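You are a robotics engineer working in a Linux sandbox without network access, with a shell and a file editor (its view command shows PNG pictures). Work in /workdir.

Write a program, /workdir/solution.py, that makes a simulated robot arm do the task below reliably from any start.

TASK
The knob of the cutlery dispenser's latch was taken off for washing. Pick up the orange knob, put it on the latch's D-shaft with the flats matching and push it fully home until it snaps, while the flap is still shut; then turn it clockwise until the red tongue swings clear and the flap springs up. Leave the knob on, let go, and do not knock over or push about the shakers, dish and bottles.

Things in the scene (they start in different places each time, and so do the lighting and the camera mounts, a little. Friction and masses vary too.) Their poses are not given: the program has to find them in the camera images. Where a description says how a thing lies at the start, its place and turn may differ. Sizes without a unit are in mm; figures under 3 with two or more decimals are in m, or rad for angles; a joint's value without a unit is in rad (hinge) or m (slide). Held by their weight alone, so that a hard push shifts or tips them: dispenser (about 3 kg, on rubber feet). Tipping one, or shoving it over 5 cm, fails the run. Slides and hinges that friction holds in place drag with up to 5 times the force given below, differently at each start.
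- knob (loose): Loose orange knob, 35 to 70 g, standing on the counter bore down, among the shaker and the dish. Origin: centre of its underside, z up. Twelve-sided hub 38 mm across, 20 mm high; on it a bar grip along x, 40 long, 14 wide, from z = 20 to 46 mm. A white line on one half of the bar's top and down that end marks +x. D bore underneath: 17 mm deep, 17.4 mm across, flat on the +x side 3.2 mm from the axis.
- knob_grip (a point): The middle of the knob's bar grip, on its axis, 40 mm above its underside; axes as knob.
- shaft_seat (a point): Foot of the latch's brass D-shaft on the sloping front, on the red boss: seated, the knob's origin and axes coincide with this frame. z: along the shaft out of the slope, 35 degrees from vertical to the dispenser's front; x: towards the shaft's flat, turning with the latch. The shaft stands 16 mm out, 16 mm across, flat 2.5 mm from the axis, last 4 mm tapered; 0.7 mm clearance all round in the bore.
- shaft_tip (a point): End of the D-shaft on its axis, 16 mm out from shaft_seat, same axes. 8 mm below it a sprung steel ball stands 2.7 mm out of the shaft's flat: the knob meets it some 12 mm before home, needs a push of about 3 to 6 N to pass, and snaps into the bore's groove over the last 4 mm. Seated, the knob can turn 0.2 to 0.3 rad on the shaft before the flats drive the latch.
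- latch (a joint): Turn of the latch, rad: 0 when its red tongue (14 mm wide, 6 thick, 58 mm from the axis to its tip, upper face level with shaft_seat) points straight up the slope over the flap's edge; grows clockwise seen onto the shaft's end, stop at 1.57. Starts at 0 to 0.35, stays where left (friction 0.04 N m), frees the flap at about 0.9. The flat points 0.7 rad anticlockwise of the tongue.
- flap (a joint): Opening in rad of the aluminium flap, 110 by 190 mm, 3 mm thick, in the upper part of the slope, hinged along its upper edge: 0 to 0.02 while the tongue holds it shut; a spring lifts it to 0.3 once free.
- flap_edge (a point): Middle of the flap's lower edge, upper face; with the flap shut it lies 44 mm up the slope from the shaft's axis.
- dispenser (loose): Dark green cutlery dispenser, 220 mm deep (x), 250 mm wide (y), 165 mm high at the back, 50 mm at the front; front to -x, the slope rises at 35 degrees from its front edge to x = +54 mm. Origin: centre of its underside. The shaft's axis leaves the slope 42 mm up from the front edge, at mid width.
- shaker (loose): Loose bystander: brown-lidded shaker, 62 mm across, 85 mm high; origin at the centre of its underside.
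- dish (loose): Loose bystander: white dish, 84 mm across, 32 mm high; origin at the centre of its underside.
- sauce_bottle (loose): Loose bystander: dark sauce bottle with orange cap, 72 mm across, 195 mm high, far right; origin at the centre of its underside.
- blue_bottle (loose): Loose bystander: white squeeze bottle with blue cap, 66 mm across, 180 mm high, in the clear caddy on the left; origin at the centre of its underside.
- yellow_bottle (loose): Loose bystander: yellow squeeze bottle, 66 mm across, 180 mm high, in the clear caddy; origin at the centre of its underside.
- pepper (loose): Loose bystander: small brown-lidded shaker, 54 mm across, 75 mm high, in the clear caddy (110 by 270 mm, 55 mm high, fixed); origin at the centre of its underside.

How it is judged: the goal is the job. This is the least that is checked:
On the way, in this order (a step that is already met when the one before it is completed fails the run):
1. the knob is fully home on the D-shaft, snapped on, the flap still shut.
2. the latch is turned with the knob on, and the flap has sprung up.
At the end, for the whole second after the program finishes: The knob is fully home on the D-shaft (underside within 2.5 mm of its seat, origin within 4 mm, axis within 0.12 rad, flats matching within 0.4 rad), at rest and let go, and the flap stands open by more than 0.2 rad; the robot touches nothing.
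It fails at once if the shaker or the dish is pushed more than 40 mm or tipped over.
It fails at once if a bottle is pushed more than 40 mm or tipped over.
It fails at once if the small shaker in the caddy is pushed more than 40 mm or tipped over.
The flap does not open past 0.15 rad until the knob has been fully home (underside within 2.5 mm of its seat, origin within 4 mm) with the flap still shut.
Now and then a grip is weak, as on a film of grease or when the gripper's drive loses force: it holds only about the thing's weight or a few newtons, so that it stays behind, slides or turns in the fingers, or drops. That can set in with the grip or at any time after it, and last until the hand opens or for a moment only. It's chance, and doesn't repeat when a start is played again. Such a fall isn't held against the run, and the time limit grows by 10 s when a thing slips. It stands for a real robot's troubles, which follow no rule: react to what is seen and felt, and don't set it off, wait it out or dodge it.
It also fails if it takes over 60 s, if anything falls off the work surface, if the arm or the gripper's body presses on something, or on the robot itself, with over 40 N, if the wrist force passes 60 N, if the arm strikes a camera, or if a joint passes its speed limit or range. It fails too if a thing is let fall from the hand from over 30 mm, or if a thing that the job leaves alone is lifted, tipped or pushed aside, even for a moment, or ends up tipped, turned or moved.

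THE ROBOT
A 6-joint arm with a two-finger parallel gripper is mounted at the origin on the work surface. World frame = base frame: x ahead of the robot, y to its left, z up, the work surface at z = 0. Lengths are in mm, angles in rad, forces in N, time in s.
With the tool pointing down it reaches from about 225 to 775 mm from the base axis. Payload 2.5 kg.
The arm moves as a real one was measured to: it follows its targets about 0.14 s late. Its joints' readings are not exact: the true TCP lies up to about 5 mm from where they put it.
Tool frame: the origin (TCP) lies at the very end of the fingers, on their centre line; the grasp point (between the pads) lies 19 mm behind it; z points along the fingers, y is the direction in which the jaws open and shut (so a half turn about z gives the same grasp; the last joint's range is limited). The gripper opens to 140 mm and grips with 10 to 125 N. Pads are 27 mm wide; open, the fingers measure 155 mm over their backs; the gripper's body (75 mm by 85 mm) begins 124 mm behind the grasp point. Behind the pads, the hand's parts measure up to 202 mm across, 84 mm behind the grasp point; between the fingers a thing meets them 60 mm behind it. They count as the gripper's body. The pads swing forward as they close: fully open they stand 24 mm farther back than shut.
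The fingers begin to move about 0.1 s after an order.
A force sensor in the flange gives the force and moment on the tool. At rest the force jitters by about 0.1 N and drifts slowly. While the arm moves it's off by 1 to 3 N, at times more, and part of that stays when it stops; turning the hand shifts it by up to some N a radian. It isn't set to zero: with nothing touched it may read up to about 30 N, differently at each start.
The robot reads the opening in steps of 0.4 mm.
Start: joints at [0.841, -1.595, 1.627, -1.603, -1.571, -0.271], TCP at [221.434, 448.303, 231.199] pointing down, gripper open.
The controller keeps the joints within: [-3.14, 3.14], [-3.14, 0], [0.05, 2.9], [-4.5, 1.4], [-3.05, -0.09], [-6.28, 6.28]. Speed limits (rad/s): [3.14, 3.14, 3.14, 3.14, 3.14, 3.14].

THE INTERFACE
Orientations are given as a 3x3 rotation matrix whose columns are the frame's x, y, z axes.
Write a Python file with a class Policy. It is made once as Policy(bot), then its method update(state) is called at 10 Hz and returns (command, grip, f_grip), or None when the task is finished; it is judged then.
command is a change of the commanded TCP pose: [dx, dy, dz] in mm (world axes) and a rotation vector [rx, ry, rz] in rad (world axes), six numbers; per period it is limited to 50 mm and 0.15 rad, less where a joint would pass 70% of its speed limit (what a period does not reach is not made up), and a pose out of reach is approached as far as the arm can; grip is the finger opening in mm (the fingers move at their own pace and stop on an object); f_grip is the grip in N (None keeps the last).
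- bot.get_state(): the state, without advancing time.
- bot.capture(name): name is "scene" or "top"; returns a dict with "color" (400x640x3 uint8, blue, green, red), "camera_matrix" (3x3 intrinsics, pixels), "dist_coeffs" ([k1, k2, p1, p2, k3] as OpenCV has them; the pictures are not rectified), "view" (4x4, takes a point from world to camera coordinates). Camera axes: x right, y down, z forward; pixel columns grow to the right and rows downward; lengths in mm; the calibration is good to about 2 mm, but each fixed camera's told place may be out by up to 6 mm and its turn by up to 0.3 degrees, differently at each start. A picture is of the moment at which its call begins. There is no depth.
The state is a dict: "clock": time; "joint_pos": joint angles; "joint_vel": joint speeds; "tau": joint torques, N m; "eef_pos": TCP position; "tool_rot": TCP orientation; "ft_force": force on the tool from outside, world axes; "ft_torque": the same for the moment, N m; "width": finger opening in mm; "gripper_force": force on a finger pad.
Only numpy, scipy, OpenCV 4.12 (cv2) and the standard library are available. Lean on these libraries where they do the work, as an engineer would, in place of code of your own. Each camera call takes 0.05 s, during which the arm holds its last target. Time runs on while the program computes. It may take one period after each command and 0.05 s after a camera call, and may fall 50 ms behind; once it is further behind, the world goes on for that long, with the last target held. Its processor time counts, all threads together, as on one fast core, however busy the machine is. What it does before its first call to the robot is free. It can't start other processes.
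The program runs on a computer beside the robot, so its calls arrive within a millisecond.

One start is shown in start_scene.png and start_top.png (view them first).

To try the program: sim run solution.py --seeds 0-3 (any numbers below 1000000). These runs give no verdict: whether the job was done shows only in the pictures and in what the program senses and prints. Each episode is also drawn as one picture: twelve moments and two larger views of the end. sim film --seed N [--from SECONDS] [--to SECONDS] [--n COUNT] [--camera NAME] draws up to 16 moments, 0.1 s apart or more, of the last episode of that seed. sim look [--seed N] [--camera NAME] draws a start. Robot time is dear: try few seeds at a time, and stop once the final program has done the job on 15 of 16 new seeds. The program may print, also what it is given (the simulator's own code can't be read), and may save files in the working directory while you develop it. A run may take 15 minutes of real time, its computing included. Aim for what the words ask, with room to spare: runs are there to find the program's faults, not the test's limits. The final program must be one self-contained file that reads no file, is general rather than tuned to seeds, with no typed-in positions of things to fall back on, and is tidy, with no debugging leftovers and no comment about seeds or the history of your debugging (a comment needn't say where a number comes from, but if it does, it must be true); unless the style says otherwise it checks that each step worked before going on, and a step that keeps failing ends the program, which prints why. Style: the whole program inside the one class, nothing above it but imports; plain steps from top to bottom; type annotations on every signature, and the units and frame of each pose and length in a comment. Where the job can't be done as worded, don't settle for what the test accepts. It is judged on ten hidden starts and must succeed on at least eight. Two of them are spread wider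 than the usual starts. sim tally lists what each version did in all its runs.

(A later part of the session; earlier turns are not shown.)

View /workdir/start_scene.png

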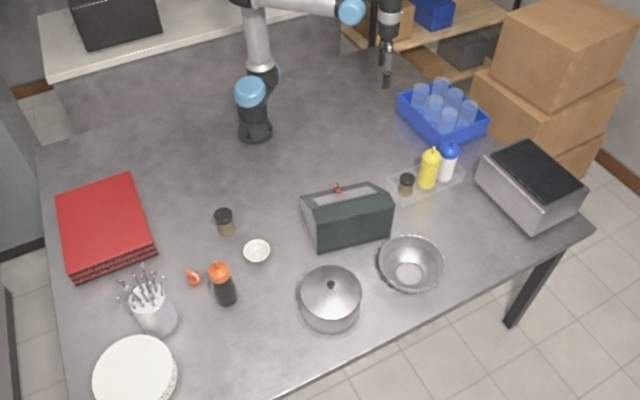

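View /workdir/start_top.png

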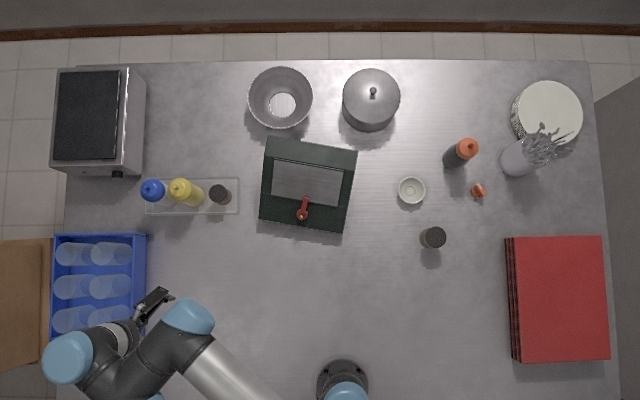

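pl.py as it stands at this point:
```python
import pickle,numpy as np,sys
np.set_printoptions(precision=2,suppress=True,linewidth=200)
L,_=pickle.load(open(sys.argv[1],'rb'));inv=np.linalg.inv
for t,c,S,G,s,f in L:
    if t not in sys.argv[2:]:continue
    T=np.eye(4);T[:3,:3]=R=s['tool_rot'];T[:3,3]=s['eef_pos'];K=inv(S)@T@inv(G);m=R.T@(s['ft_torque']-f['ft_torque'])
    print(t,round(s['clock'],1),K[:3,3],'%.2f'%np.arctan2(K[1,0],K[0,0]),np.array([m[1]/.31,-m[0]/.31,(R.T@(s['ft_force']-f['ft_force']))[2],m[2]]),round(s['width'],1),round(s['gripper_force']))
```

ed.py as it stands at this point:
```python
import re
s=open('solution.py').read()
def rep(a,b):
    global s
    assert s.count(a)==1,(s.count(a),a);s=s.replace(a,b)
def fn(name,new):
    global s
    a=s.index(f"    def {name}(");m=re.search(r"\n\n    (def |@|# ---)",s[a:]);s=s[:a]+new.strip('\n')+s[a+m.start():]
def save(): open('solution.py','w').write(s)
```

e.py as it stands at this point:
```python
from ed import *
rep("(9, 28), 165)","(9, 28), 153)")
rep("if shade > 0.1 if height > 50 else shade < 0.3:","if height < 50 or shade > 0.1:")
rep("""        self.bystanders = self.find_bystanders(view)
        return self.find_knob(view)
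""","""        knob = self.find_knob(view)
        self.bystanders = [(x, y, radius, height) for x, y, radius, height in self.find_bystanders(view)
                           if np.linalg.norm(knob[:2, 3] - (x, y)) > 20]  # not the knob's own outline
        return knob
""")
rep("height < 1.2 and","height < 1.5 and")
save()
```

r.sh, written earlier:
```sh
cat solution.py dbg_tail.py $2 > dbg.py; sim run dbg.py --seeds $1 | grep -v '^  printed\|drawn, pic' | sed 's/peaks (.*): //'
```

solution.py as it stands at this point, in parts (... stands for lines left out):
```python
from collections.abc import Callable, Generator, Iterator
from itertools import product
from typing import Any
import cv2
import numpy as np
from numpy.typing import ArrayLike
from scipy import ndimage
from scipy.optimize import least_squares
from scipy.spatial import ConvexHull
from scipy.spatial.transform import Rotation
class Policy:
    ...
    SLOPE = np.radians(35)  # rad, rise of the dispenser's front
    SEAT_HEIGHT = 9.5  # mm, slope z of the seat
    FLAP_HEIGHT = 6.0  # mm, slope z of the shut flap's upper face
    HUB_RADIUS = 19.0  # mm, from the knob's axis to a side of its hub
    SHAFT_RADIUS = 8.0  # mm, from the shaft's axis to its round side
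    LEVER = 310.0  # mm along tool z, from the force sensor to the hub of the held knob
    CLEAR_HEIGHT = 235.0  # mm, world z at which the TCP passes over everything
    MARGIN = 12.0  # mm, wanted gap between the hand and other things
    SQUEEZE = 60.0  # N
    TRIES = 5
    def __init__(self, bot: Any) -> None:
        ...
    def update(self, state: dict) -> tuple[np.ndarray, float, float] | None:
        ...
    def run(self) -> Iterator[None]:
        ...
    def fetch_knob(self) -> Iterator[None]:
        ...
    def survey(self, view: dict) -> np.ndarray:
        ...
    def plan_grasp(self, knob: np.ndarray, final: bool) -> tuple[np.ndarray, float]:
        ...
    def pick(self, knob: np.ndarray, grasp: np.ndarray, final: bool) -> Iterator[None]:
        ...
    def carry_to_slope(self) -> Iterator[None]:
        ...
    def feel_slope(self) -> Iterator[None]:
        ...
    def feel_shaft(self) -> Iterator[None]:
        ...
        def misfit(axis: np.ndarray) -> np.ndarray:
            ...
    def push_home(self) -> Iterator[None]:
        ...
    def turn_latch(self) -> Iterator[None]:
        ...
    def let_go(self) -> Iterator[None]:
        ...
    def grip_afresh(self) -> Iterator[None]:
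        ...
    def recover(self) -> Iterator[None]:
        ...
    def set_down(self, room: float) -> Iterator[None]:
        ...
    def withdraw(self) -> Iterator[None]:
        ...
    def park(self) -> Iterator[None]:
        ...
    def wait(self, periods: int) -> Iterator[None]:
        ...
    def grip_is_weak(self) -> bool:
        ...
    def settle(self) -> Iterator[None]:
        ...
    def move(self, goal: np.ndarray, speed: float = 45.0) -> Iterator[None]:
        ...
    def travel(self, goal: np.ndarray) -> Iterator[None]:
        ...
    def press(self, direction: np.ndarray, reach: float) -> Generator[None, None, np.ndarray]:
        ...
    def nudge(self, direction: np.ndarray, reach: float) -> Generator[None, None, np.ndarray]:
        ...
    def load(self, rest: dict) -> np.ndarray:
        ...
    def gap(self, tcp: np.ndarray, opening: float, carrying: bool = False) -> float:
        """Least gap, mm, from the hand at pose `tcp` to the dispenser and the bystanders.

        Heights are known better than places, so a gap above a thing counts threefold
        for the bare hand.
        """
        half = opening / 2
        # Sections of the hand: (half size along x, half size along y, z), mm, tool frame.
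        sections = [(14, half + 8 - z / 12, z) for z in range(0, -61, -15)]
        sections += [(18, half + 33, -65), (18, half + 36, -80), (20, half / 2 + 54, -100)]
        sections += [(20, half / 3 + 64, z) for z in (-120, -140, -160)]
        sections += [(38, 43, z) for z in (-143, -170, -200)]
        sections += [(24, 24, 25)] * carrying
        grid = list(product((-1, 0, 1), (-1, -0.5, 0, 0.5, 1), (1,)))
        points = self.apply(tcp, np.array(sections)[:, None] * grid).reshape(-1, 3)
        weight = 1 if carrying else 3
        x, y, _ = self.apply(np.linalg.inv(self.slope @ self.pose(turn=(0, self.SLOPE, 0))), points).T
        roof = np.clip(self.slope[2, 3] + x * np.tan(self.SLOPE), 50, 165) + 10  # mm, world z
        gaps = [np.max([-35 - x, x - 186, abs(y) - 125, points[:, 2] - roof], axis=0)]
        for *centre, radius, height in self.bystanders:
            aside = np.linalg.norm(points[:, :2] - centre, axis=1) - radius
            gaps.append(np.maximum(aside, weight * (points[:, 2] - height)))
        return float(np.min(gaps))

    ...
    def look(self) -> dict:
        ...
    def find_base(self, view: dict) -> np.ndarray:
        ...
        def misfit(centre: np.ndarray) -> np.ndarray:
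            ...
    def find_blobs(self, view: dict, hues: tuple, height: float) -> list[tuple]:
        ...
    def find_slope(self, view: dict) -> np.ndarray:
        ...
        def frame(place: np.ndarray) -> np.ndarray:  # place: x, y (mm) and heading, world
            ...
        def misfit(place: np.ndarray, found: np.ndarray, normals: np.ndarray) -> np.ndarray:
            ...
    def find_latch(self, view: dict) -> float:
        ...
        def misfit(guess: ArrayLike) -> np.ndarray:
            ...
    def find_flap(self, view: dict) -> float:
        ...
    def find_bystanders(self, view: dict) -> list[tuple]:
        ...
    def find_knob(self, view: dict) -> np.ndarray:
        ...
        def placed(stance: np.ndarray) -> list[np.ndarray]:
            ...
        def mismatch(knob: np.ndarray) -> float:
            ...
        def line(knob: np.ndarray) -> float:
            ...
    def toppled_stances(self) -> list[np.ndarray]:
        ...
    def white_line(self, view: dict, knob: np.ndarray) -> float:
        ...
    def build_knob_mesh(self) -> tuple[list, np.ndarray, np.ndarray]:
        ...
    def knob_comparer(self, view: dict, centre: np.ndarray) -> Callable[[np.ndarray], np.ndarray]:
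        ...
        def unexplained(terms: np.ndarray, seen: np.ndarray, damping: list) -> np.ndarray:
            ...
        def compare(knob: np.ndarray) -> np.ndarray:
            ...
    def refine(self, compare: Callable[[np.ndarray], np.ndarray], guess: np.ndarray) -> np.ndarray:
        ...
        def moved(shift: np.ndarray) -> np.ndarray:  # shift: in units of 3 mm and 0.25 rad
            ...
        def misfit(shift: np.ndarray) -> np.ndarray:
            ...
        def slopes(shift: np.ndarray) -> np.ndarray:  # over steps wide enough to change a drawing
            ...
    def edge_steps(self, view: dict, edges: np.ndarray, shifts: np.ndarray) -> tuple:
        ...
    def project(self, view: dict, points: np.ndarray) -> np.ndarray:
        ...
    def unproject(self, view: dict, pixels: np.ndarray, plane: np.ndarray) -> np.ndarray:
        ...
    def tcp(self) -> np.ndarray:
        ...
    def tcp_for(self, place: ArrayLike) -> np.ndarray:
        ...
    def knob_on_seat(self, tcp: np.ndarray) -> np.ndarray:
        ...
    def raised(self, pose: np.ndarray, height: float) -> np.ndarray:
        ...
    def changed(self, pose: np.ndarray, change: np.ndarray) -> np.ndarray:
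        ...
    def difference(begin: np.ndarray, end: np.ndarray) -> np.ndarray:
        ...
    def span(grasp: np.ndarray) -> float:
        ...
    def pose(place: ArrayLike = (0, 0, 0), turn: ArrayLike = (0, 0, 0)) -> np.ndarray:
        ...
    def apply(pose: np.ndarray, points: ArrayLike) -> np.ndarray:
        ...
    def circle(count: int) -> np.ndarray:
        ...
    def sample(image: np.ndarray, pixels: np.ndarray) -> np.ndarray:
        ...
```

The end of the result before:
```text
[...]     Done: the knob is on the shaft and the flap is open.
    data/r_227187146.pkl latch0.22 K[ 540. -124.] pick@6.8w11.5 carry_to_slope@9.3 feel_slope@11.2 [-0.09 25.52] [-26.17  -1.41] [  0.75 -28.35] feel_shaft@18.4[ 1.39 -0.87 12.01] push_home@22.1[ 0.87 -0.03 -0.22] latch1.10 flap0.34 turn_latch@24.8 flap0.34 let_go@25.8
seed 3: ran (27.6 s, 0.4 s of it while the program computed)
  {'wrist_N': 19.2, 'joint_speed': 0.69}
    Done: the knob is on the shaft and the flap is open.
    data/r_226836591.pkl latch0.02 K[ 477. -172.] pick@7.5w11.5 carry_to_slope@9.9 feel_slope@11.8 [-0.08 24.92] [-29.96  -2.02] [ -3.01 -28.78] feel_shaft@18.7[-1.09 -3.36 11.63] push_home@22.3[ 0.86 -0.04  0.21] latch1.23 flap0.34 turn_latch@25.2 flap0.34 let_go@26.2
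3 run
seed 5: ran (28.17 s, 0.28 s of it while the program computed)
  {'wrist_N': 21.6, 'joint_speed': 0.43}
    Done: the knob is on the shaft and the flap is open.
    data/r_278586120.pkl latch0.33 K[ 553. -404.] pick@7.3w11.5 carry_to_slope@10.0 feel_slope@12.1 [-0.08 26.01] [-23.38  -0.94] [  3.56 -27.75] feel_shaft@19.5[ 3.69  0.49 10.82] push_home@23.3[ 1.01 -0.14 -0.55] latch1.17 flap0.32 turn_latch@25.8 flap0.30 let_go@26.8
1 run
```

```bash
cd /workdir; python3 pl.py data/r_278586120.pkl turn_latch | awk '{print $NF}' | xargs
cat > weak.py <<'E'

B2=Policy
class Policy(B2):
    n=0;over=False
    def update(s,st):
        k=min([(.11,'feel_shaft',45),(.21,'carry_to_slope',9),(.02,'push_home',26),(.32,'turn_latch',9)],key=lambda a:abs(a[0]-s.latch))
        if s.tag==k[1] or s.n:s.n+=1
        if s.n>k[2] and not s.over:
            if s.opening>5:s.over=True
            else:st=dict(st,gripper_force=20.)
        return super().update(st)
E
bash r.sh 1,2,3,5 weak.py
```

```text
62 62 61 61 61 61 61 62 62 62 62 62 62 62 62 62 62 62 62 62 62 62 62 62 62
seed 1: ran (51.06 s, 1.16 s of it while the program computed)
  {'wrist_N': 21.77, 'joint_speed': 0.69}
    Try 1 failed at 16.7 s: the grip went weak, so the knob may have shifted
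    Done: the knob is on the shaft and the flap is open.
    data/r_329123854.pkl latch0.11 K[ 389. -283.] pick@7.0w11.5 carry_to_slope@10.2 feel_slope@12.1 [ 0.   24.69] set_down@21.3 recover@24.4 latch0.11 K[414. -32.] pick@31.4w11.5 carry_to_slope@32.9 feel_slope@34.8 [-0.01 24.79] [-26.56  -2.2 ] [  0.42 -28.89] feel_shaft@42.1[ 1.51 -1.46 11.8 ] push_home@45.8[ 0.94 -0.06 -0.1 ] latch1.15 flap0.36 turn_latch@48.7 flap0.34 let_go@49.7
seed 2: ran (64.53 s, 2.23 s of it while the program computed)
  {'wrist_N': 20.76, 'joint_speed': 0.51}
    Try 1 failed at 6.6 s: the grip went weak, so the knob may have shifted
    Try 2 failed at 18.9 s: the grip went weak, so the knob may have shifted
    Try 3 failed at 32.5 s: the grip went weak, so the knob may have shifted
    data/r_329221801.pkl latch0.22 K[ 540. -124.] set_down@9.5 recover@12.2 latch0.22 K[ 543. -127.] set_down@21.8 recover@24.5 latch0.22 K[ 546. -129.] pick@31.5w11.5 set_down@36.5 recover@38.7 latch0.22 K[343.  19.] pick@45.1w11.5 carry_to_slope@46.7 feel_slope@48.6 [-0.09 25.61] [-27.08  -1.32] [ -0.14 -28.24] feel_shaft@55.7[ 0.54 -1.2  11.84] push_home@59.4[ 0.82 -0.04  0.02]
    Done: the knob is on the shaft and the flap is open.
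    data/r_329221801.pkl latch0.22 K[ 540. -124.] set_down@9.5 recover@12.2 latch0.22 K[ 543. -127.] set_down@21.8 recover@24.5 latch0.22 K[ 546. -129.] pick@31.5w11.5 set_down@36.5 recover@38.7 latch0.22 K[343.  19.] pick@45.1w11.5 carry_to_slope@46.7 feel_slope@48.6 [-0.09 25.61] [-27.08  -1.32] [ -0.14 -28.24] feel_shaft@55.7[ 0.54 -1.2  11.84] push_home@59.4[ 0.82 -0.04  0.02] latch1.09 flap0.34 turn_latch@62.1 flap0.34 let_go@63.1
seed 3: ran (28.55 s, 0.45 s of it while the program computed)
  {'wrist_N': 20.34, 'joint_speed': 0.69}
    Done: the knob is on the shaft and the flap is open.
    data/r_329364970.pkl latch0.02 K[ 477. -172.] pick@7.5w11.5 carry_to_slope@9.9 feel_slope@11.8 [-0.08 24.92] [-29.96  -2.03] [ -3.01 -28.77] feel_shaft@18.8[-1.09 -3.36 11.62] push_home@22.4[ 0.96 -0.17  0.05] latch1.24 flap0.32 turn_latch@26.1 flap0.32 let_go@27.1
seed 5: ran (29.14 s, 0.34 s of it while the program computed)
  {'wrist_N': 21.61, 'joint_speed': 0.43}
    The flap is still shut, with the latch at 0.56 rad.
    Done: the knob is on the shaft and the flap is open.
    data/r_329433992.pkl latch0.33 K[ 553. -404.] pick@7.3w11.5 carry_to_slope@10.0 feel_slope@12.1 [-0.08 26.01] [-23.37  -0.93] [  3.57 -27.75] feel_shaft@19.5[ 3.7  0.5 10.8] push_home@23.2[ 0.92 -0.08 -0.39] latch0.56 latch1.14 flap0.32 turn_latch@26.7 flap0.32 let_go@27.7
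4 run
```

```bash
cd /workdir; sed -n 1,440p solution.py; wc -l solution.py; awk 'length>104' solution.py | wc -l
```

```text
from collections.abc import Callable, Generator, Iterator
from itertools import product
from typing import Any

import cv2
import numpy as np
from numpy.typing import ArrayLike
from scipy import ndimage
from scipy.optimize import least_squares
from scipy.spatial import ConvexHull
from scipy.spatial.transform import Rotation


class Policy:
    """Puts the knob on the latch's D-shaft and turns it until the flap springs up.

    The top camera gives poses to about 10 mm; the shaft is then found by touching it with
    the knob. Steps are generators that yield once a period and raise RuntimeError on failure.

    Lengths are in mm, angles in rad, forces in N, moments in N m. A pose is a 4x4 matrix,
    in the world frame unless its comment names another. Frames besides world, tool and knob:
      slope: origin where the shaft's axis leaves the slope, x up the slope, z along the shaft;
      seat:  origin at the foot of the shaft, x towards its flat, z along it.
    """

    SLOPE = np.radians(35)  # rad, rise of the dispenser's front
    SEAT_HEIGHT = 9.5  # mm, slope z of the seat
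    FLAP_HEIGHT = 6.0  # mm, slope z of the shut flap's upper face
    HUB_RADIUS = 19.0  # mm, from the knob's axis to a side of its hub
    SHAFT_RADIUS = 8.0  # mm, from the shaft's axis to its round side
    LEVER = 310.0  # mm along tool z, from the force sensor to the hub of the held knob
    CLEAR_HEIGHT = 235.0  # mm, world z at which the TCP passes over everything
    MARGIN = 12.0  # mm, wanted gap between the hand and other things
    SQUEEZE = 60.0  # N
    TRIES = 5

    def __init__(self, bot: Any) -> None:
        self.bot = bot
        self.knob_mesh = self.build_knob_mesh()
        self.state = bot.get_state()
        self.start = self.tcp()  # TCP pose that leaves the top camera's view free
        self.target = self.tcp()  # TCP pose wanted after this period
        self.sent = self.tcp()  # TCP pose that the commands so far add up to
        self.free = self.state  # a state with the held knob touching nothing
        self.opening = 44.0  # mm, commanded between the pads
        self.held_width = 0.0  # mm between the pads while the knob is carried, else 0
        self.firm = False  # whether the grip is relied on to be firm
        self.grasp = np.eye(4)  # TCP pose in the knob frame
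        self.slope = np.eye(4)  # pose of the slope frame, as seen
        self.seat = np.eye(4)  # pose of the seat frame, as seen and then as felt
        self.camera_error = np.eye(4)  # pose of the world frame as the top camera has it
        self.dropped = False  # whether the knob may have toppled
        self.latch = 0.0  # rad, the latch's turn before the knob goes on
        self.bystanders: list[tuple] = []  # cylinders (x, y, radius, height), mm, world
        self.steps = self.run()

    def update(self, state: dict) -> tuple[np.ndarray, float, float] | None:
        self.state = state
        try:
            next(self.steps)
        except StopIteration:
            return None
        except RuntimeError as error:
            print(f"Giving up: {error}")
            return None
        command = self.difference(self.sent, self.target)
        self.sent = self.target
        return command, self.opening, self.SQUEEZE

    # ---------------------------------------------------------------- the job

    def run(self) -> Iterator[None]:
        self.camera_error = self.find_base(self.look())
        for attempt in range(1, self.TRIES + 1):
            try:
                yield from self.fetch_knob()
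                yield from self.carry_to_slope()
                yield from self.feel_slope()
                yield from self.feel_shaft()
                yield from self.push_home()
                break
            except RuntimeError as error:
                print(f"Try {attempt} failed at {self.state['clock']:.1f} s: {error}")
                yield from self.recover()
        else:
            raise RuntimeError("the knob could not be put on the shaft")
        yield from self.turn_latch()
        yield from self.let_go()
        print("Done: the knob is on the shaft and the flap is open.")

    def fetch_knob(self) -> Iterator[None]:
        """Takes the knob by its bar; hemmed in, toppled or in glare, it is first stood in the open."""
        for shifts in range(self.TRIES):
            view = self.look()
            knob = self.survey(view)  # pose
            grasp, gap = self.plan_grasp(knob, final=True)
            legible = shifts > 0 or self.white_line(view, knob) > 12
            if knob[2, 2] > 0.9 and gap >= self.MARGIN and legible:
                yield from self.pick(knob, grasp, final=True)
                return
            grasp, gap = self.plan_grasp(knob, final=False)
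            if gap < 1:
                raise RuntimeError("no room for the hand around the knob")
            yield from self.pick(knob, grasp, final=False)
            yield from self.set_down(room=60)
            yield from self.park()
        raise RuntimeError("the knob could not be stood upright in the open")

    def survey(self, view: dict) -> np.ndarray:
        """Finds dispenser, latch and bystanders; returns the knob's pose."""
        self.slope = self.find_slope(view)
        self.latch = self.find_latch(view)
        self.seat = self.slope @ self.pose((0, 0, self.SEAT_HEIGHT), (0, 0, 0.7 - self.latch))
        knob = self.find_knob(view)
        self.bystanders = [(x, y, radius, height) for x, y, radius, height in self.find_bystanders(view)
                           if np.linalg.norm(knob[:2, 3] - (x, y)) > 20]  # not the knob's own outline
        return knob

    def plan_grasp(self, knob: np.ndarray, final: bool) -> tuple[np.ndarray, float]:
        """Returns a TCP pose in the frame `knob`, and the hand's gap to other things, mm.

        The final grasp is straight down on the bar's sides; just to shift the knob,
        the hand may also lean, take the bar by its ends, or take a toppled knob by its hub.
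        """
        grasps = []  # (cost, TCP pose in the knob frame)
        if knob[2, 2] > 0.9:
            turns = (0, np.pi) if final else np.arange(4) * np.pi / 2
            leans = (0,) if final else (0, -0.25, 0.25, -0.5, 0.5)
            for turn, lean, height in product(turns, leans, (28, 37)):  # height: mm, knob z
                place = self.pose((0, 0, height), (0, 0, turn))
                grasps.append((4 * abs(lean) + height / 8, place @ self.pose(turn=(0, np.pi + lean, 0))))
        else:
            # The hand leans towards the bar's end, and so less when it stands the knob up.
            towards = knob[:, 2] if knob[2, 2] > -0.9 else knob[:, 0]
            place = self.pose(self.apply(knob, (0, 0, 20)), (0, 0, np.arctan2(towards[1], towards[0])))
            for turn, lean in product((0, np.pi), (0.6, 0.3, 0, -0.3)):
                tcp = place @ self.pose(turn=(0, np.pi + lean, 0)) @ self.pose((0, 0, 7), (0, 0, turn))
                grasps.append((-10 * lean, np.linalg.inv(knob) @ tcp))
        options = []
        for cost, grasp in grasps:
            tcp = knob @ grasp
            gap = min(self.gap(tcp @ self.pose((0, 0, -back)), self.span(grasp) + 30)
                      for back in (0, 30, 60))
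            there = self.difference(self.target, tcp)[5]  # rad about world z
            onward = self.difference(tcp, self.seat @ grasp)[5] if final else 0.0
            wound_up = abs(self.state["joint_pos"][5] - there - onward) > 4.2
            cost += max(abs(there), 2) + max(abs(onward), 1.3) + 10 * wound_up
            options.append((cost - min(gap, self.MARGIN + 6), len(options), grasp, gap))
        return min(options)[2:]

    def pick(self, knob: np.ndarray, grasp: np.ndarray, final: bool) -> Iterator[None]:
        """Grips and lifts the knob at pose `knob`; `grasp` is the TCP pose in its frame."""
        span = self.span(grasp)
        tcp = knob @ grasp
        self.grasp = grasp.copy()
        self.opening = span + 30
        yield from self.move(self.raised(tcp @ self.pose((0, 0, -90)), self.CLEAR_HEIGHT))
        yield from self.move(tcp @ self.pose((0, 0, -24 if final else -40)))
        yield from self.settle()
        rest = self.state
        for _ in self.move(tcp, speed=5):
            yield
            if self.load(rest)[2] < -12:
                raise RuntimeError("the fingers landed on something")

        # Closing gently, not quite shut, squares the knob up between the pads.
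        for self.opening in np.linspace(span + 24, span + 3, 4):
            yield
        if final:
            # With the fingertips just over the hub the knob can hardly tilt or back away.
            contact = yield from self.press(tcp[:3, 2], grasp[2, 3] - 11)
            self.target = contact @ self.pose((0, 0, -0.6))
            self.grasp[2, 3] = 20.6
            yield
        self.opening = 0.0
        yield from self.wait(4)
        if abs(self.state["width"] - span) > 5:
            raise RuntimeError(f"the fingers closed to {self.state['width']:.0f} mm")
        self.held_width, self.firm = self.state["width"], True
        yield from self.move(self.target @ self.pose((0, 0, -25)))

    def carry_to_slope(self) -> Iterator[None]:
        """Brings the knob, flats matching, over the bare slope left of the shaft."""
        beside = self.slope[:3, :3] @ (-3, 52, 9)  # mm, world, from the seat
        yield from self.travel(self.pose(beside) @ self.seat @ self.grasp)

    def feel_slope(self) -> Iterator[None]:
        """Corrects the seat along the shaft by touching the slope with the knob's underside."""
        yield from self.move(self.target @ self.pose((0, 0, 8)))
        contact = yield from self.press(-self.seat[:3, 2], 22)
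        error = self.knob_on_seat(contact)[2] + self.SEAT_HEIGHT  # mm, seat z
        self.seat = self.seat @ self.pose((0, 0, error))
        yield from self.move(contact @ self.pose((0, 0, -self.SEAT_HEIGHT - 6)))

    def feel_shaft(self) -> Iterator[None]:
        """Corrects the seat across the shaft by touching its round side three times."""
        sides = self.circle(12)  # normals of the hub's sides, knob xy
        touches = []  # the knob's axis at each contact, mm, seat xy

        def misfit(axis: np.ndarray) -> np.ndarray:
            offsets = axis - np.array(touches)
            out = (offsets @ sides.T).max(axis=1)
            along = np.sqrt(np.maximum((offsets**2).sum(axis=1) - out**2, 0))
            past_corner = np.maximum(along - self.HUB_RADIUS * np.tan(np.pi / 12), 0)
            distance = np.copysign(np.hypot(out - self.HUB_RADIUS, past_corner), out - self.HUB_RADIUS)
            return np.r_[distance - self.SHAFT_RADIUS, 0.01 * axis]

        axis = np.zeros(2)  # the shaft's axis, mm, seat xy
        for side, start in ((sides[3], 42), (sides[6], 42), (sides[9], 32)):  # start: mm from it
            if touches:
                last = (touches[-1] - axis) / np.linalg.norm(touches[-1] - axis)
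                yield from self.move(self.tcp_for((*(axis + 38 * (last + side)), 6)))
            yield from self.move(self.tcp_for((*(axis + start * side), 6)))
            contact = yield from self.nudge(-self.seat[:3, :2] @ side, start - 10)
            touches.append(self.knob_on_seat(contact)[:2])
            fit = least_squares(misfit, axis)
            axis = fit.x
        if np.abs(fit.fun).max() > 1.0:
            raise RuntimeError("the touches on the shaft disagree")
        self.seat = self.seat @ self.pose((*axis, 0))
        yield from self.move(self.target @ self.pose((0, 0, -20)))

    def push_home(self) -> Iterator[None]:
        """Pushes the knob down the shaft, giving way sideways, until it bears on the seat."""
        yield from self.move(self.tcp_for((0, 0, 24)))
        yield from self.move(self.tcp_for((0, 0, 17.5)))
        yield from self.wait(3)
        self.free = self.state
        lowest, stalled = np.inf, 0
        while stalled < 25:
            load = self.load(self.free)
            push = -load[2]
            height = self.knob_on_seat(self.tcp())[2]  # mm, seat z
            if height < 10:
                self.firm = False  # from here the shaft guides the knob and the fingertips push it
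            if height < -4:
                raise RuntimeError("the knob missed the shaft")
            if height < 1.5 and push > 11:
                self.target = self.target @ self.pose((0, 0, -0.5))
                self.held_width = 0.0
                yield
                return
            lowest, stalled = (height, 0) if height < lowest - 0.3 else (lowest, stalled + 1)
            advance = np.clip(0.045 * (17 - push), -0.5, 0.7 if height > 2.5 else 0.35)  # mm
            wiggle = 0.06 * np.cos(0.4 * (stalled - 5)) if stalled > 4 else 0.0  # rad
            self.target = self.target @ self.pose((*(0.06 * load[:2]), advance), (0, 0, wiggle))
            yield from self.wait(1)
        raise RuntimeError(f"the knob stuck {height:.1f} mm short of its seat")

    def turn_latch(self) -> Iterator[None]:
        """Turns clockwise, pressing lightly and giving way sideways, until the flap is seen open."""
        play, goal = 0.45, 1.2  # rad: how far the latch lags the hand, and its wanted turn
        pivot = np.zeros(3)  # the shaft's axis, mm, tool frame; learnt from the side load
        for attempt in range(self.TRIES):
            if attempt or self.grip_is_weak():
                yield from self.grip_afresh()
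            turned = self.difference(self.target, self.seat @ self.grasp)[3:] @ self.seat[:3, 2]
            angle = goal - self.latch + play - turned  # rad, still to turn
            count = int(abs(angle) / 0.07) + 1
            for step in [angle / count] * count + [-0.07] * 4:  # the last ones relax the play
                load = self.load(self.free)
                twist = (self.state["ft_torque"] - self.free["ft_torque"]) @ self.seat[:3, 2]
                if self.grip_is_weak() or np.linalg.norm(load) > 30 or abs(twist) > 1.6:
                    break
                pivot[0] -= 0.2 * np.sign(step) * load[1]
                give = np.clip((0.07, 0.07, 0.015) * (load + (0, 0, 5)), -1, 1)  # mm, tool frame
                self.target = self.target @ self.pose(pivot + give, (0, 0, step)) @ self.pose(-pivot)
                yield
            yield from self.wait(2)
            view = self.look()
            latch = self.find_latch(view)
            if latch > 0.8 and self.find_flap(view) > 0.2:
                return
            print(f"The flap is still shut, with the latch at {latch:.2f} rad.")
        yield from self.withdraw()
        raise RuntimeError("turning the knob does not free the flap")

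    def let_go(self) -> Iterator[None]:
        yield from self.withdraw()
        view = self.look()
        middle = self.apply(self.slope, (0, 0, self.SEAT_HEIGHT + 25))  # of the knob, mm, world
        blobs = self.find_blobs(view, (6, 28), middle[2])
        if not any(np.linalg.norm(centre - middle) < 25 for centre, _ in blobs):
            raise RuntimeError("the knob is not seen on the shaft")
        if self.find_flap(view) < 0.2:
            raise RuntimeError("the flap did not stay open")

    # ---------------------------------------------------------------- starting over

    def grip_afresh(self) -> Iterator[None]:
        """Opens and closes on the knob while the shaft holds it."""
        self.target = self.target @ self.pose((0, 0, -0.5))
        self.opening = 34.0
        yield from self.wait(3)
        self.opening = 0.0
        yield from self.wait(4)

    def recover(self) -> Iterator[None]:
        """Backs off, sets the knob down if it is still in the hand, and clears the view."""
        self.firm, self.dropped = False, True
        try:
            if self.held_width:
                if np.linalg.norm(self.knob_on_seat(self.target)) < 70:
                    yield from self.move(self.target @ self.pose((0, 0, -30)), speed=8)
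                yield from self.set_down(room=self.MARGIN)
            else:
                yield from self.withdraw()
        except RuntimeError as error:
            print(f"While setting the knob down: {error}")
            yield from self.withdraw()
        yield from self.park()

    def set_down(self, room: float) -> Iterator[None]:
        """Stands the knob where the hand has `room` mm: right below, or before the dispenser."""
        # The hand leans 1.1 rad at most; the knob rights itself from the tilt that is left.
        back = -self.grasp[:3, 2]  # from the TCP to the flange, knob frame
        lean = np.arccos(np.clip(back[2], -1, 1))
        bearing = np.arctan2(back[1], back[0])
        tilt = max(lean - 1.1, 0) * np.array([np.sin(bearing), -np.cos(bearing), 0])
        if lean > 0.6:
            heading = np.pi / 2 - bearing  # leaning to the robot's left, over free counter
        else:
            heading = self.difference(self.grasp, self.target)[5]
        stance = self.pose(turn=(0, 0, heading)) @ self.pose(turn=tilt)  # knob pose
        stance[2, 3] = -self.apply(stance, np.vstack(self.knob_mesh[0]))[:, 2].min()
        hover = 14 if lean > 0.6 else 9  # mm above the counter
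        spots = [self.target[:3, 3]] if lean < 0.01 else []  # mm, world
        spots += [self.apply(self.slope, (-190, y, 0)) for y in (-100, -50, -150, 0, 50)]
        tcps = [self.pose((x, y, hover)) @ stance @ self.grasp for x, y, _ in spots]
        gaps = [min(self.gap(tcp, 50), room) for tcp in tcps]
        yield from self.travel(tcps[np.argmax(gaps)])
        self.target = yield from self.press(np.array([0, 0, -1.0]), 2 * hover)
        yield from self.withdraw()

    def withdraw(self) -> Iterator[None]:
        self.held_width, self.firm = 0.0, False
        self.opening = max(self.opening, self.span(self.grasp) + 22)
        yield from self.wait(3)
        yield from self.move(self.target @ self.pose((0, 0, -90)))
        yield from self.wait(1)

    def park(self) -> Iterator[None]:
        yield from self.move(self.raised(self.target, self.CLEAR_HEIGHT))
        unwind = np.clip(self.state["joint_pos"][5] + 1, -2.5, 2.5)  # rad
        heading = np.arctan2(self.target[1, 1], self.target[0, 1]) - np.pi / 2 + unwind
        down = self.pose(turn=(0, np.pi, 0))
        yield from self.move(self.pose(self.start[:3, 3], (0, 0, heading)) @ down)
        yield from self.settle()

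    # ---------------------------------------------------------------- moving and feeling

    def wait(self, periods: int) -> Iterator[None]:
        """Lets time pass, watching that a carried knob is still between the pads."""
        for _ in range(periods):
            yield
            if self.state["width"] < self.held_width - 6:
                self.held_width = 0.0
                raise RuntimeError("the knob slipped out of the fingers")
            if self.firm and self.grip_is_weak():
                raise RuntimeError("the grip went weak, so the knob may have shifted")

    def grip_is_weak(self) -> bool:
        return self.state["gripper_force"] < 0.7 * self.SQUEEZE

    def settle(self) -> Iterator[None]:
        """Comes to rest in free space and makes up what the speed limits cut off a move."""
        yield from self.wait(3)
        if np.linalg.norm(self.difference(self.tcp(), self.target) / ([1.5] * 3 + [0.01] * 3)) > 1:
            yield from self.wait(2)
            goal = self.target
            self.target = self.sent = self.tcp()
            yield from self.move(goal)
            yield from self.wait(3)

    def move(self, goal: np.ndarray, speed: float = 45.0) -> Iterator[None]:
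        """Moves straight to the TCP pose `goal`, at up to `speed` mm a period."""
        begin = self.target
        change = self.difference(begin, goal)
        periods = max(np.linalg.norm(change[:3]) / speed, np.linalg.norm(change[3:]) / 0.135)
        rates = np.array([0.25])  # share of full speed in each period
        while rates.sum() < periods:
            ramp = np.arange(1, len(rates) + 2) / 4
            rates = np.minimum(1, np.minimum(ramp, ramp[::-1]))
        for share in np.cumsum(rates) / rates.sum():
            self.target = self.changed(begin, share * change)
            yield from self.wait(1)

    def travel(self, goal: np.ndarray) -> Iterator[None]:
        """Carries the knob to the TCP pose `goal`, rising as far as things in the way need."""
        if np.linalg.norm(goal[:2, 3] - self.target[:2, 3]) > 1:
            near = goal @ self.pose((0, 0, -35))
            for height in np.arange(50, self.CLEAR_HEIGHT + 40, 20):  # mm, world z of the TCP
                first, second = self.raised(self.target, height), self.raised(near, height)
                change = self.difference(first, second)
                if all(self.gap(self.changed(first, share * change), self.state["width"], True) > 18
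                       for share in np.linspace(0, 1, 30)):
                    break
            yield from self.move(first)
            yield from self.move(second)
        yield from self.move(goal)
        yield from self.settle()

    def press(self, direction: np.ndarray, reach: float) -> Generator[None, None, np.ndarray]:
        """Creeps up to `reach` mm along a world direction; returns the TCP pose at contact."""
        yield from self.wait(2)
        forces = [-self.state["ft_force"] @ direction]
        for _ in range(int(reach / 0.7) + 2):
            self.target = self.pose(0.7 * direction) @ self.target
            yield from self.wait(1)
            forces.append(-self.state["ft_force"] @ direction)
            force = forces[-1] - np.median(forces[-9:-1])
            if force > 4:
                return self.pose(-direction * force / 30) @ self.tcp()  # the hand gives 30 N/mm
        raise RuntimeError("no surface was felt where one was expected")

    def nudge(self, direction: np.ndarray, reach: float) -> Generator[None, None, np.ndarray]:
        """Like press, but across the tool's axis and far lighter; backs off afterwards."""
        yield from self.wait(3)
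        rest = self.state
        dragged = 0
        for _ in range(int(reach)):
            self.target = self.pose(direction) @ self.target
            yield from self.wait(1)
            force = -self.load(rest) @ (self.target[:3, :3].T @ direction)
            if force > 1.2:
                contact = self.pose(-direction * force / 8) @ self.tcp()  # the hand gives 8 N/mm
                self.target = self.pose(-5 * direction) @ self.target
                yield from self.wait(1)
                return contact
            dragged = dragged + 1 if force > 0.4 else 0
            if dragged > 4:
                raise RuntimeError("the knob slides in the fingers")
        raise RuntimeError("the shaft was not felt")

    def load(self, rest: dict) -> np.ndarray:
        """Force on the knob since the state `rest`, N, tool frame.

        The sideways parts come from the moment, which is much steadier than the force.
        """
        to_tool = np.transpose(self.state["tool_rot"])
817 solution.py
3
```

```bash
cd /workdir; cat > lagchk.py <<'E'
import pickle,glob,numpy as np,os
for f in sorted(glob.glob('data/r_*.pkl'),key=os.path.getmtime)[-20:]:
    L=pickle.load(open(f,'rb'))[0];o={}
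    for i in range(3,len(L)):
        if np.allclose(L[i][1],L[i-3][1]):
            e=np.linalg.norm(L[i][1][:3,3]-L[i][4]['eef_pos'])
            if e>1.5:o[L[i][0]]=max(o.get(L[i][0],0),round(e))
    print(o,end=' ')
E
python3 lagchk.py; cat > e.py <<'E'
from ed import *
rep("CLEAR_HEIGHT = 235.0","CLEAR_HEIGHT = 225.0")
rep("""self.CLEAR_HEIGHT))
        yield from self.move(tcp @ self.pose((0, 0, -24""","""self.CLEAR_HEIGHT))
        yield from self.settle()
        yield from self.move(tcp @ self.pose((0, 0, -24""")
rep("""            yield from self.move(second)
""","""            yield from self.move(second)
            yield from self.settle()
""")
rep("""        periods = max(np.linalg.norm(change[:3]) / speed, np.linalg.norm(change[3:]) / 0.135)
""","""        swing = np.arctan2(goal[1, 3], goal[0, 3]) - np.arctan2(begin[1, 3], begin[0, 3])  # rad
        periods = max(np.linalg.norm(change[:3]) / speed, np.linalg.norm(change[3:]) / 0.135,
                      abs(change[5] - 1.4 * swing) / 0.19)  # the last joint also undoes the swing
""")
rep("""        hover = 14 if lean > 0.6 else 9  # mm above the counter
""","""        hover = 24 if self.slipped else 9  # mm above the counter; a slipped knob may hang low
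""")
rep("np.array([0, 0, -1.0]), 2 * hover)","np.array([0, 0, -1.0]), hover + 12, speed=1.0)")
rep('''    def press(self, direction: np.ndarray, reach: float) -> Generator[None, None, np.ndarray]:
        """Creeps up to `reach` mm along a world direction; returns the TCP pose at contact."""''','''    def press(self, direction: np.ndarray, reach: float,
              speed: float = 0.7) -> Generator[None, None, np.ndarray]:
        """Creeps up to `reach` mm along a world direction, by `speed` mm a period.

        Returns the TCP pose at contact.
        """''')
rep("int(reach / 0.7)","int(reach / speed)");rep("self.pose(0.7 * direction)","self.pose(speed * direction)")
import ed
ed.s=ed.s.replace("self.dropped","self.slipped")
rep("whether the knob may have toppled","whether the knob may have slid or toppled")
rep("""        for self.opening in np.linspace(span + 24, span + 3, 4):
""","""        for spare in (24, 17, 10, 3):  # mm
            self.opening = span + spare
""")
rep("""                place = self.pose((0, 0, height), (0, 0, turn))
                grasps.append((4 * abs(lean) + height / 8, place @ self.pose(turn=(0, np.pi + lean, 0))))
""","""                grasp = self.pose((0, 0, height), (0, 0, turn)) @ self.pose(turn=(0, np.pi + lean, 0))
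                grasps.append((4 * abs(lean) + height / 8, grasp))
""")
rep("""        span = self.span(grasp)
        tcp = knob @ grasp
""","""        span = self.span(grasp)  # mm
        tcp = knob @ grasp  # pose, world
""")
rep("self.grasp[2, 3] = 20.6","self.grasp[2, 3] = 20.6  # mm, knob z")
rep("knob = self.survey(view)  # pose","knob = self.survey(view)  # pose, world")
rep("near = goal @ self.pose((0, 0, -35))","near = goal @ self.pose((0, 0, -35))  # TCP pose, world")
rep("""in the world frame unless its comment names another. Frames besides world, tool and knob:""","""in the world frame unless its comment names another; `a @ self.pose(...)` is the pose `a`
    shifted by so many mm along its own axes. Frames besides world, tool and knob:""")
rep("""        x, y, _ = self.apply(np.linalg.inv(self.slope @ self.pose(turn=(0, self.SLOPE, 0))), points).T
""","""        level = self.slope @ self.pose(turn=(0, self.SLOPE, 0))  # pose: the slope frame, z upright
        x, y, _ = self.apply(np.linalg.inv(level), points).T  # mm, in that frame
""")
save()
E
python3 e.py; echo; bash r.sh 25,149,178; python3 lagchk.py | tail -c 200
```

```text
{'set_down': 44} {} {'carry_to_slope': 10, 'recover': 3, 'pick': 4} {} {'carry_to_slope': 3, 'recover': 3} {} {} {} {'set_down': 37} {'carry_to_slope': 5} {} {} {'carry_to_slope': 8} {} {'pick': 9} {} {'pick': 9} {} {'carry_to_slope': 8} {} 
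seed 25: ran (28.7 s, 0.3 s of it while the program computed)
  {'wrist_N': 21.98, 'joint_speed': 0.51}
    Done: the knob is on the shaft and the flap is open.
    data/r_542714105.pkl latch-0.00 K[ 490. -250.] pick@7.1w11.5 carry_to_slope@10.6 feel_slope@12.8 [-0.08 21.92] [-32.98  -5.02] [ -6.07 -31.71] feel_shaft@19.7[-1.41 -7.6   9.64] push_home@23.3[ 0.84  0.02 -0.05] latch1.21 flap0.28 turn_latch@26.3 flap0.28 let_go@27.3
seed 149: stopped at 80.00 s: out of time (80.0 s, 3.73 s of it while the program computed)
  {'wrist_N': 11.12, 'joint_speed': 0.49}
    Try 1 failed at 20.1 s: the grip went weak, so the knob may have shifted
    Try 2 failed at 33.5 s: the grip went weak, so the knob may have shifted
    data/r_542382284.pkl latch0.18 K[ 570. -359.] pick@6.6w10.8 set_down@9.2 latch0.17 K[ 570. -358.] pick@19.6w11.5 set_down@23.9 recover@27.1 latch0.18 K[ 569. -352.] set_down@38.3 recover@41.5 latch0.18 K[ 573. -355.] pick@48.9w36.7 set_down@52.9 latch0.18 K[ 577. -353.]
    data/r_542382284.pkl latch0.18 K[ 570. -359.] pick@6.6w10.8 set_down@9.2 latch0.17 K[ 570. -358.] pick@19.6w11.5 set_down@23.9 recover@27.1 latch0.18 K[ 569. -352.] set_down@38.3 recover@41.5 latch0.18 K[ 573. -355.] pick@48.9w36.7 set_down@52.9 latch0.18 K[ 577. -353.] pick@63.9w11.5 carry_to_slope@68.0 feel_slope@69.8
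seed 178: ran (29.26 s, 0.26 s of it while the program computed)
  {'wrist_N': 18.61, 'joint_speed': 0.64}
    Done: the knob is on the shaft and the flap is open.
    data/r_542384123.pkl latch0.09 K[ 492. -107.] pick@6.9w11.5 carry_to_slope@11.0 feel_slope@13.1 [-0.08 23.22] [-28.84  -3.72] [ -1.86 -30.54] feel_shaft@20.3[ 0.61 -4.05 10.63] push_home@24.0[ 0.84 -0.09 -0.1 ] latch1.24 flap0.30 turn_latch@26.9 flap0.30 let_go@27.9
3 run
{} {'carry_to_slope': 3, 'recover': 3} {} {} {} {'set_down': 37} {'carry_to_slope': 5} {} {} {'carry_to_slope': 8} {} {'pick': 9} {} {'pick': 9} {} {'carry_to_slope': 8} {} {} {} {}
```

```bash
cd /workdir; cat > e.py <<'E'
from ed import *
rep("self.set_down(room=60)","self.set_down(urgent=False)")
rep("self.set_down(room=self.MARGIN)","self.set_down(urgent=True)")
rep('''    def set_down(self, room: float) -> Iterator[None]:
        """Stands the knob where the hand has `room` mm: right below, or before the dispenser."""''','''    def set_down(self, urgent: bool) -> Iterator[None]:
        """Stands the knob on free counter before the dispenser or, if urgent, right below."""''')
rep("if lean < 0.01 else []","if urgent and lean < 0.01 else []")
rep("""        gaps = [min(self.gap(tcp, 50), room)""","""        room = self.MARGIN if urgent else 60  # mm, wanted around the hand
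        gaps = [min(self.gap(tcp, 50), room)""")
save()
E
python3 e.py; bash r.sh 149
```

```text
seed 149: ran (66.13 s, 1.93 s of it while the program computed)
  {'wrist_N': 18.69, 'joint_speed': 0.55}
    Try 1 failed at 20.8 s: the grip went weak, so the knob may have shifted
    While setting the knob down: the knob slipped out of the fingers
    Try 2 failed at 31.3 s: the grip went weak, so the knob may have shifted
    data/r_784015234.pkl latch0.18 K[ 570. -359.] pick@6.3w10.8 set_down@11.3 latch0.18 K[355. -30.] pick@20.2w11.5 recover@24.4 latch0.18 K[389.   0.] set_down@35.4 recover@38.0 latch0.18 K[394.  -0.] pick@45.2w11.5 carry_to_slope@48.4 feel_slope@50.2 [-0.05 26.33] [-28.4   -0.59] [ -1.44 -27.44] feel_shaft@57.2[-0.93 -1.18 12.22]
    Done: the knob is on the shaft and the flap is open.
    data/r_784015234.pkl latch0.18 K[ 570. -359.] pick@6.3w10.8 set_down@11.3 latch0.18 K[355. -30.] pick@20.2w11.5 recover@24.4 latch0.18 K[389.   0.] set_down@35.4 recover@38.0 latch0.18 K[394.  -0.] pick@45.2w11.5 carry_to_slope@48.4 feel_slope@50.2 [-0.05 26.33] [-28.4   -0.59] [ -1.44 -27.44] feel_shaft@57.2[-0.93 -1.18 12.22] push_home@60.9[ 0.94 -0.14 -0.03] latch1.26 flap0.36 turn_latch@63.7 flap0.36 let_go@64.7
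1 run
```

```bash
cd /workdir; sim run solution.py --seeds 1000-1015 | grep -v '^  printed\|drawn, pic' | sed 's/peaks (.*): //'; sim tally | tail -5
python3 - <<'E'
import cv2,glob,os,numpy as np
O=[]
for s in range(1000,1016):
    im=cv2.imread(max(glob.glob(f'pics/film_*_{s}.png'),key=os.path.getmtime));c=cv2.resize(im[790:980,190:490],None,fx=1.6,fy=1.6,interpolation=2);cv2.putText(c,str(s),(3,18),0,.6,(0,255,255),2);O.append(c)
cv2.imwrite('k.png',np.vstack([np.hstack(O[r*4:r*4+4]) for r in range(4)]))
E
```

View /workdir/k.png

```text
seed 1000: ran (28.52 s, 0.33 s of it while the program computed)
  {'wrist_N': 17.97, 'joint_speed': 0.62}
    Done: the knob is on the shaft and the flap is open.
seed 1001: ran (28.8 s, 0.3 s of it while the program computed)
  {'wrist_N': 18.52, 'joint_speed': 0.61}
    Done: the knob is on the shaft and the flap is open.
seed 1002: ran (27.82 s, 0.42 s of it while the program computed)
  {'wrist_N': 17.01, 'joint_speed': 0.55}
    Done: the knob is on the shaft and the flap is open.
seed 1003: ran (27.89 s, 0.19 s of it while the program computed)
  {'wrist_N': 26.67, 'joint_speed': 0.56}
    Done: the knob is on the shaft and the flap is open.
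seed 1004: ran (30.68 s, 0.28 s of it while the program computed)
  {'wrist_N': 17.45, 'joint_speed': 0.41}
    Done: the knob is on the shaft and the flap is open.
seed 1005: ran (27.32 s, 0.32 s of it while the program computed)
  {'wrist_N': 18.28, 'joint_speed': 0.52}
    Done: the knob is on the shaft and the flap is open.
seed 1006: ran (27.62 s, 0.32 s of it while the program computed)
  {'wrist_N': 22.08, 'joint_speed': 0.47}
    Done: the knob is on the shaft and the flap is open.
seed 1007: ran (28.2 s, 0.3 s of it while the program computed)
  {'wrist_N': 21.24, 'joint_speed': 0.6}
    Done: the knob is on the shaft and the flap is open.
seed 1008: ran (27.71 s, 0.31 s of it while the program computed)
  {'wrist_N': 22.36, 'joint_speed': 0.52}
    Done: the knob is on the shaft and the flap is open.
seed 1009: ran (29.52 s, 0.52 s of it while the program computed)
  {'wrist_N': 24.04, 'joint_speed': 0.69}
    Done: the knob is on the shaft and the flap is open.
seed 1010: ran (42.88 s, 0.88 s of it while the program computed)
  {'wrist_N': 20.21, 'joint_speed': 0.61}
    Try 1 failed at 7.2 s: the grip went weak, so the knob may have shifted
    Done: the knob is on the shaft and the flap is open.
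seed 1011: ran (28.77 s, 0.37 s of it while the program computed)
  {'wrist_N': 23.95, 'joint_speed': 0.48}
    Done: the knob is on the shaft and the flap is open.
seed 1012: ran (27.87 s, 0.17 s of it while the program computed)
  {'wrist_N': 21.04, 'joint_speed': 0.59}
    Done: the knob is on the shaft and the flap is open.
seed 1013: ran (28.17 s, 0.47 s of it while the program computed)
  {'wrist_N': 23.29, 'joint_speed': 0.38}
    Done: the knob is on the shaft and the flap is open.
seed 1014: ran (28.3 s, 0.5 s of it while the program computed)
  {'wrist_N': 29.85, 'joint_speed': 0.48}
    Done: the knob is on the shaft and the flap is open.
seed 1015: ran (29.18 s, 0.48 s of it while the program computed)
  {'wrist_N': 20.5, 'joint_speed': 0.65}
    Done: the knob is on the shaft and the flap is open.
16 run
version 7, dbg.py: 4 runs, on seeds 1-3,5; peak wrist force 25 N, highest fall 0 mm, largest shift of a thing to be left alone 0 mm
version 8, dbg.py: 4 runs, on seeds 1-3,5; peak wrist force 22 N, highest fall 0 mm, largest shift of a thing to be left alone 0 mm
version 9, dbg.py: 3 runs, on seeds 25,149,178; peak wrist force 22 N, highest fall 0 mm, largest shift of a thing to be left alone 0 mm
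version 10, dbg.py: 1 runs, on seeds 149; peak wrist force 19 N, highest fall 15 mm, largest shift of a thing to be left alone 0 mm
version 11, solution.py as it stands: 16 runs, on seeds 1000-1015; peak wrist force 30 N, highest fall 0 mm, largest shift of a thing to be left alone 0 mm
```

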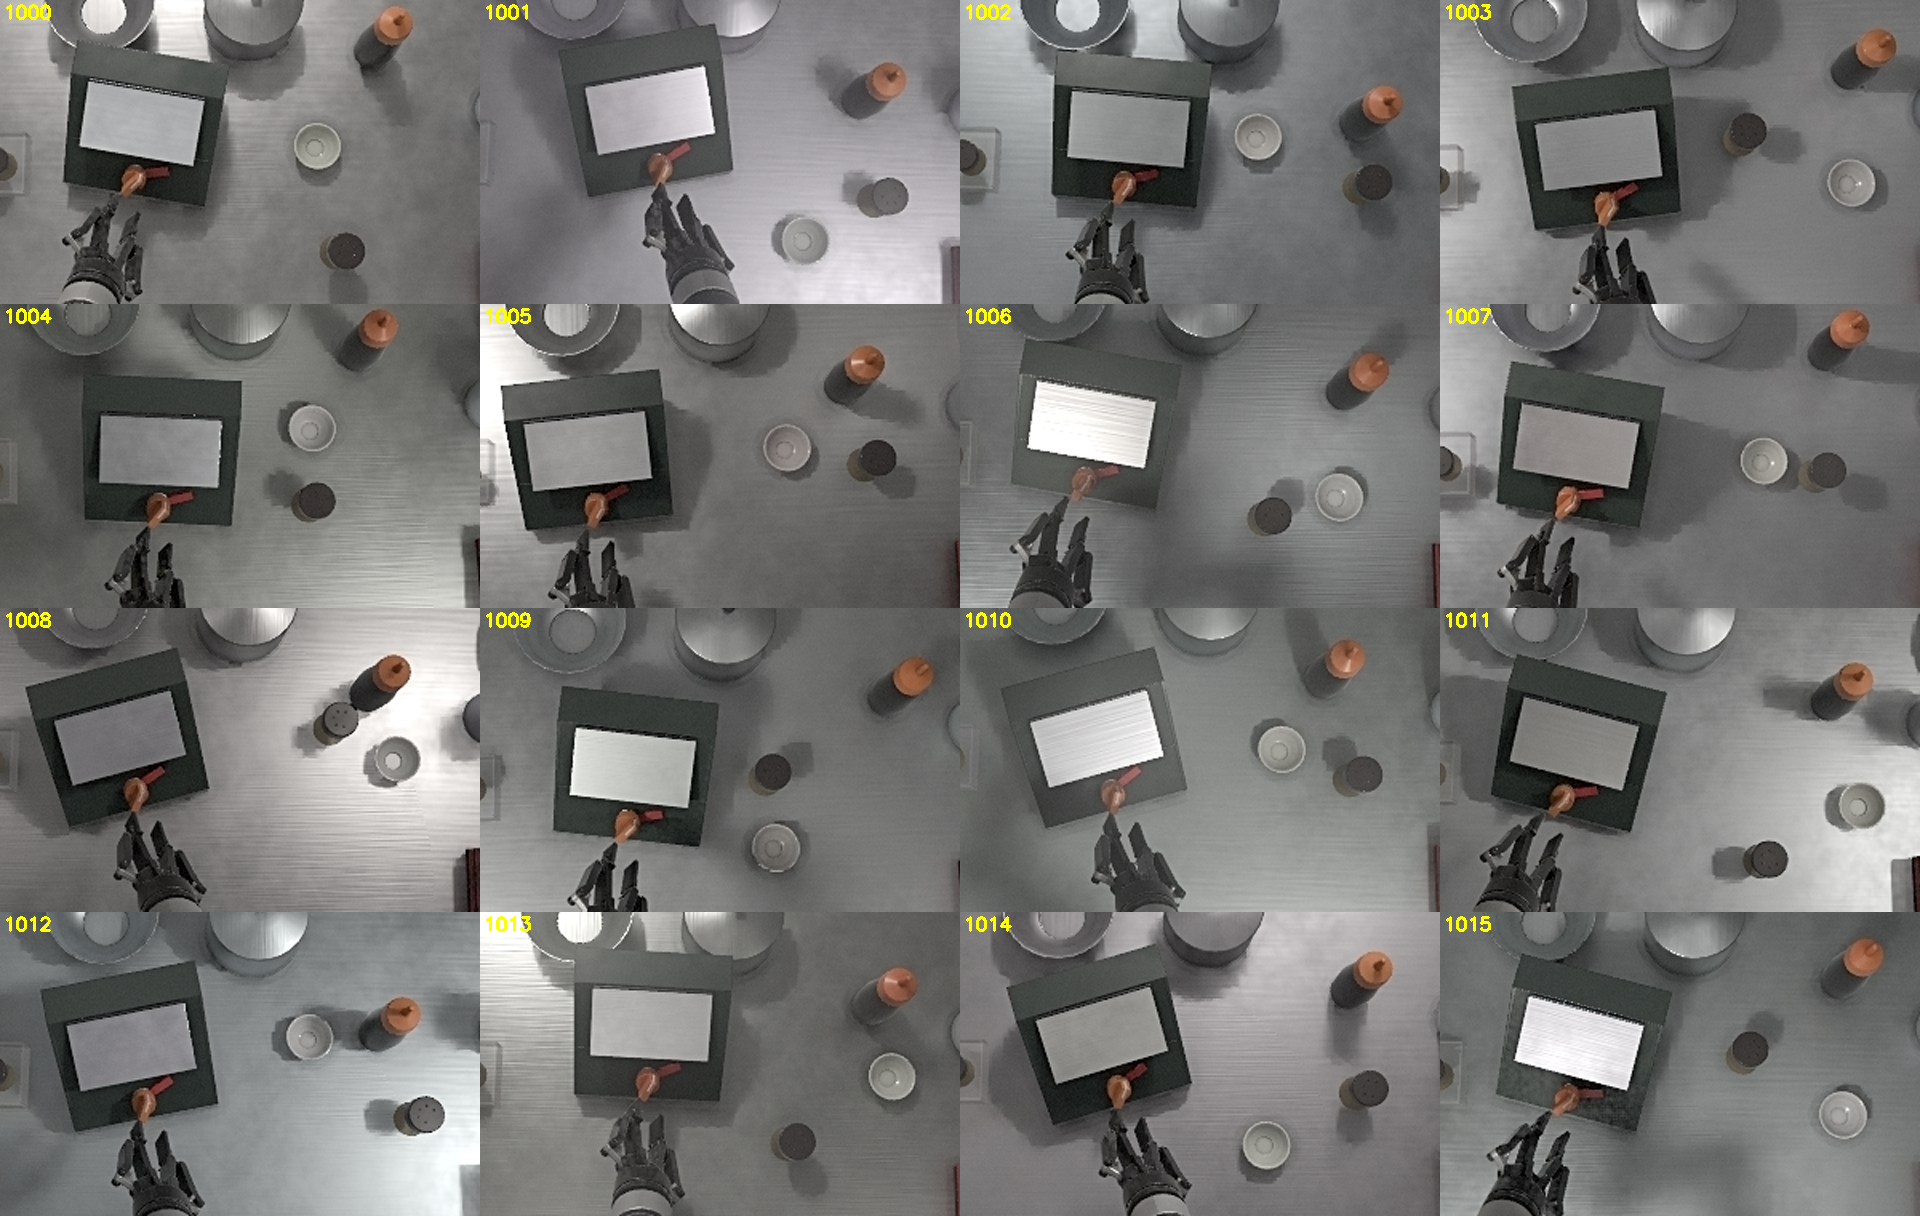

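```bash
cd /workdir; python3 - <<'E'
import ast
t=ast.parse(open('solution.py').read());print({type(n).__name__ for n in t.body})
print([n.name for n in ast.walk(t) if isinstance(n,ast.FunctionDef) and (n.returns is None or any(a.annotation is None and a.arg!='self' for a in n.args.args))],sum(isinstance(n,ast.Lambda) for n in ast.walk(t)))
E
grep -n -i "seed\|debug\|open(\|pickle" solution.py; sim tally
```

```text
{'ImportFrom', 'ClassDef', 'Import'}
[] 0
version 1, grab.py: 13 runs, on seeds 0-11,25; peak wrist force 0 N, highest fall 0 mm, largest shift of a thing to be left alone 0 mm
version 2, e1.py: 1 runs, on seeds 0; peak wrist force 22 N, highest fall 0 mm, largest shift of a thing to be left alone 0 mm
version 3, dbg.py: 4 runs, on seeds 0-3; peak wrist force 24 N, highest fall 0 mm, largest shift of a thing to be left alone 0 mm
version 4, dbg.py: 4 runs, on seeds 4-7; peak wrist force 25 N, highest fall 0 mm, largest shift of a thing to be left alone 0 mm
version 5, dbg.py: 4 runs, on seeds 8-11; peak wrist force 50 N, highest fall 2 mm, largest shift of a thing to be left alone 0 mm
version 6, dbg.py: 8 runs, on seeds 20-27; peak wrist force 63 N, highest fall 0 mm, largest shift of a thing to be left alone 2 mm
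version 7, dbg.py: 4 runs, on seeds 1-3,5; peak wrist force 25 N, highest fall 0 mm, largest shift of a thing to be left alone 0 mm
version 8, dbg.py: 4 runs, on seeds 1-3,5; peak wrist force 22 N, highest fall 0 mm, largest shift of a thing to be left alone 0 mm
version 9, dbg.py: 3 runs, on seeds 25,149,178; peak wrist force 22 N, highest fall 0 mm, largest shift of a thing to be left alone 0 mm
version 10, dbg.py: 1 runs, on seeds 149; peak wrist force 19 N, highest fall 15 mm, largest shift of a thing to be left alone 0 mm
version 11, solution.py as it stands: 16 runs, on seeds 1000-1015; peak wrist force 30 N, highest fall 0 mm, largest shift of a thing to be left alone 0 mm
```

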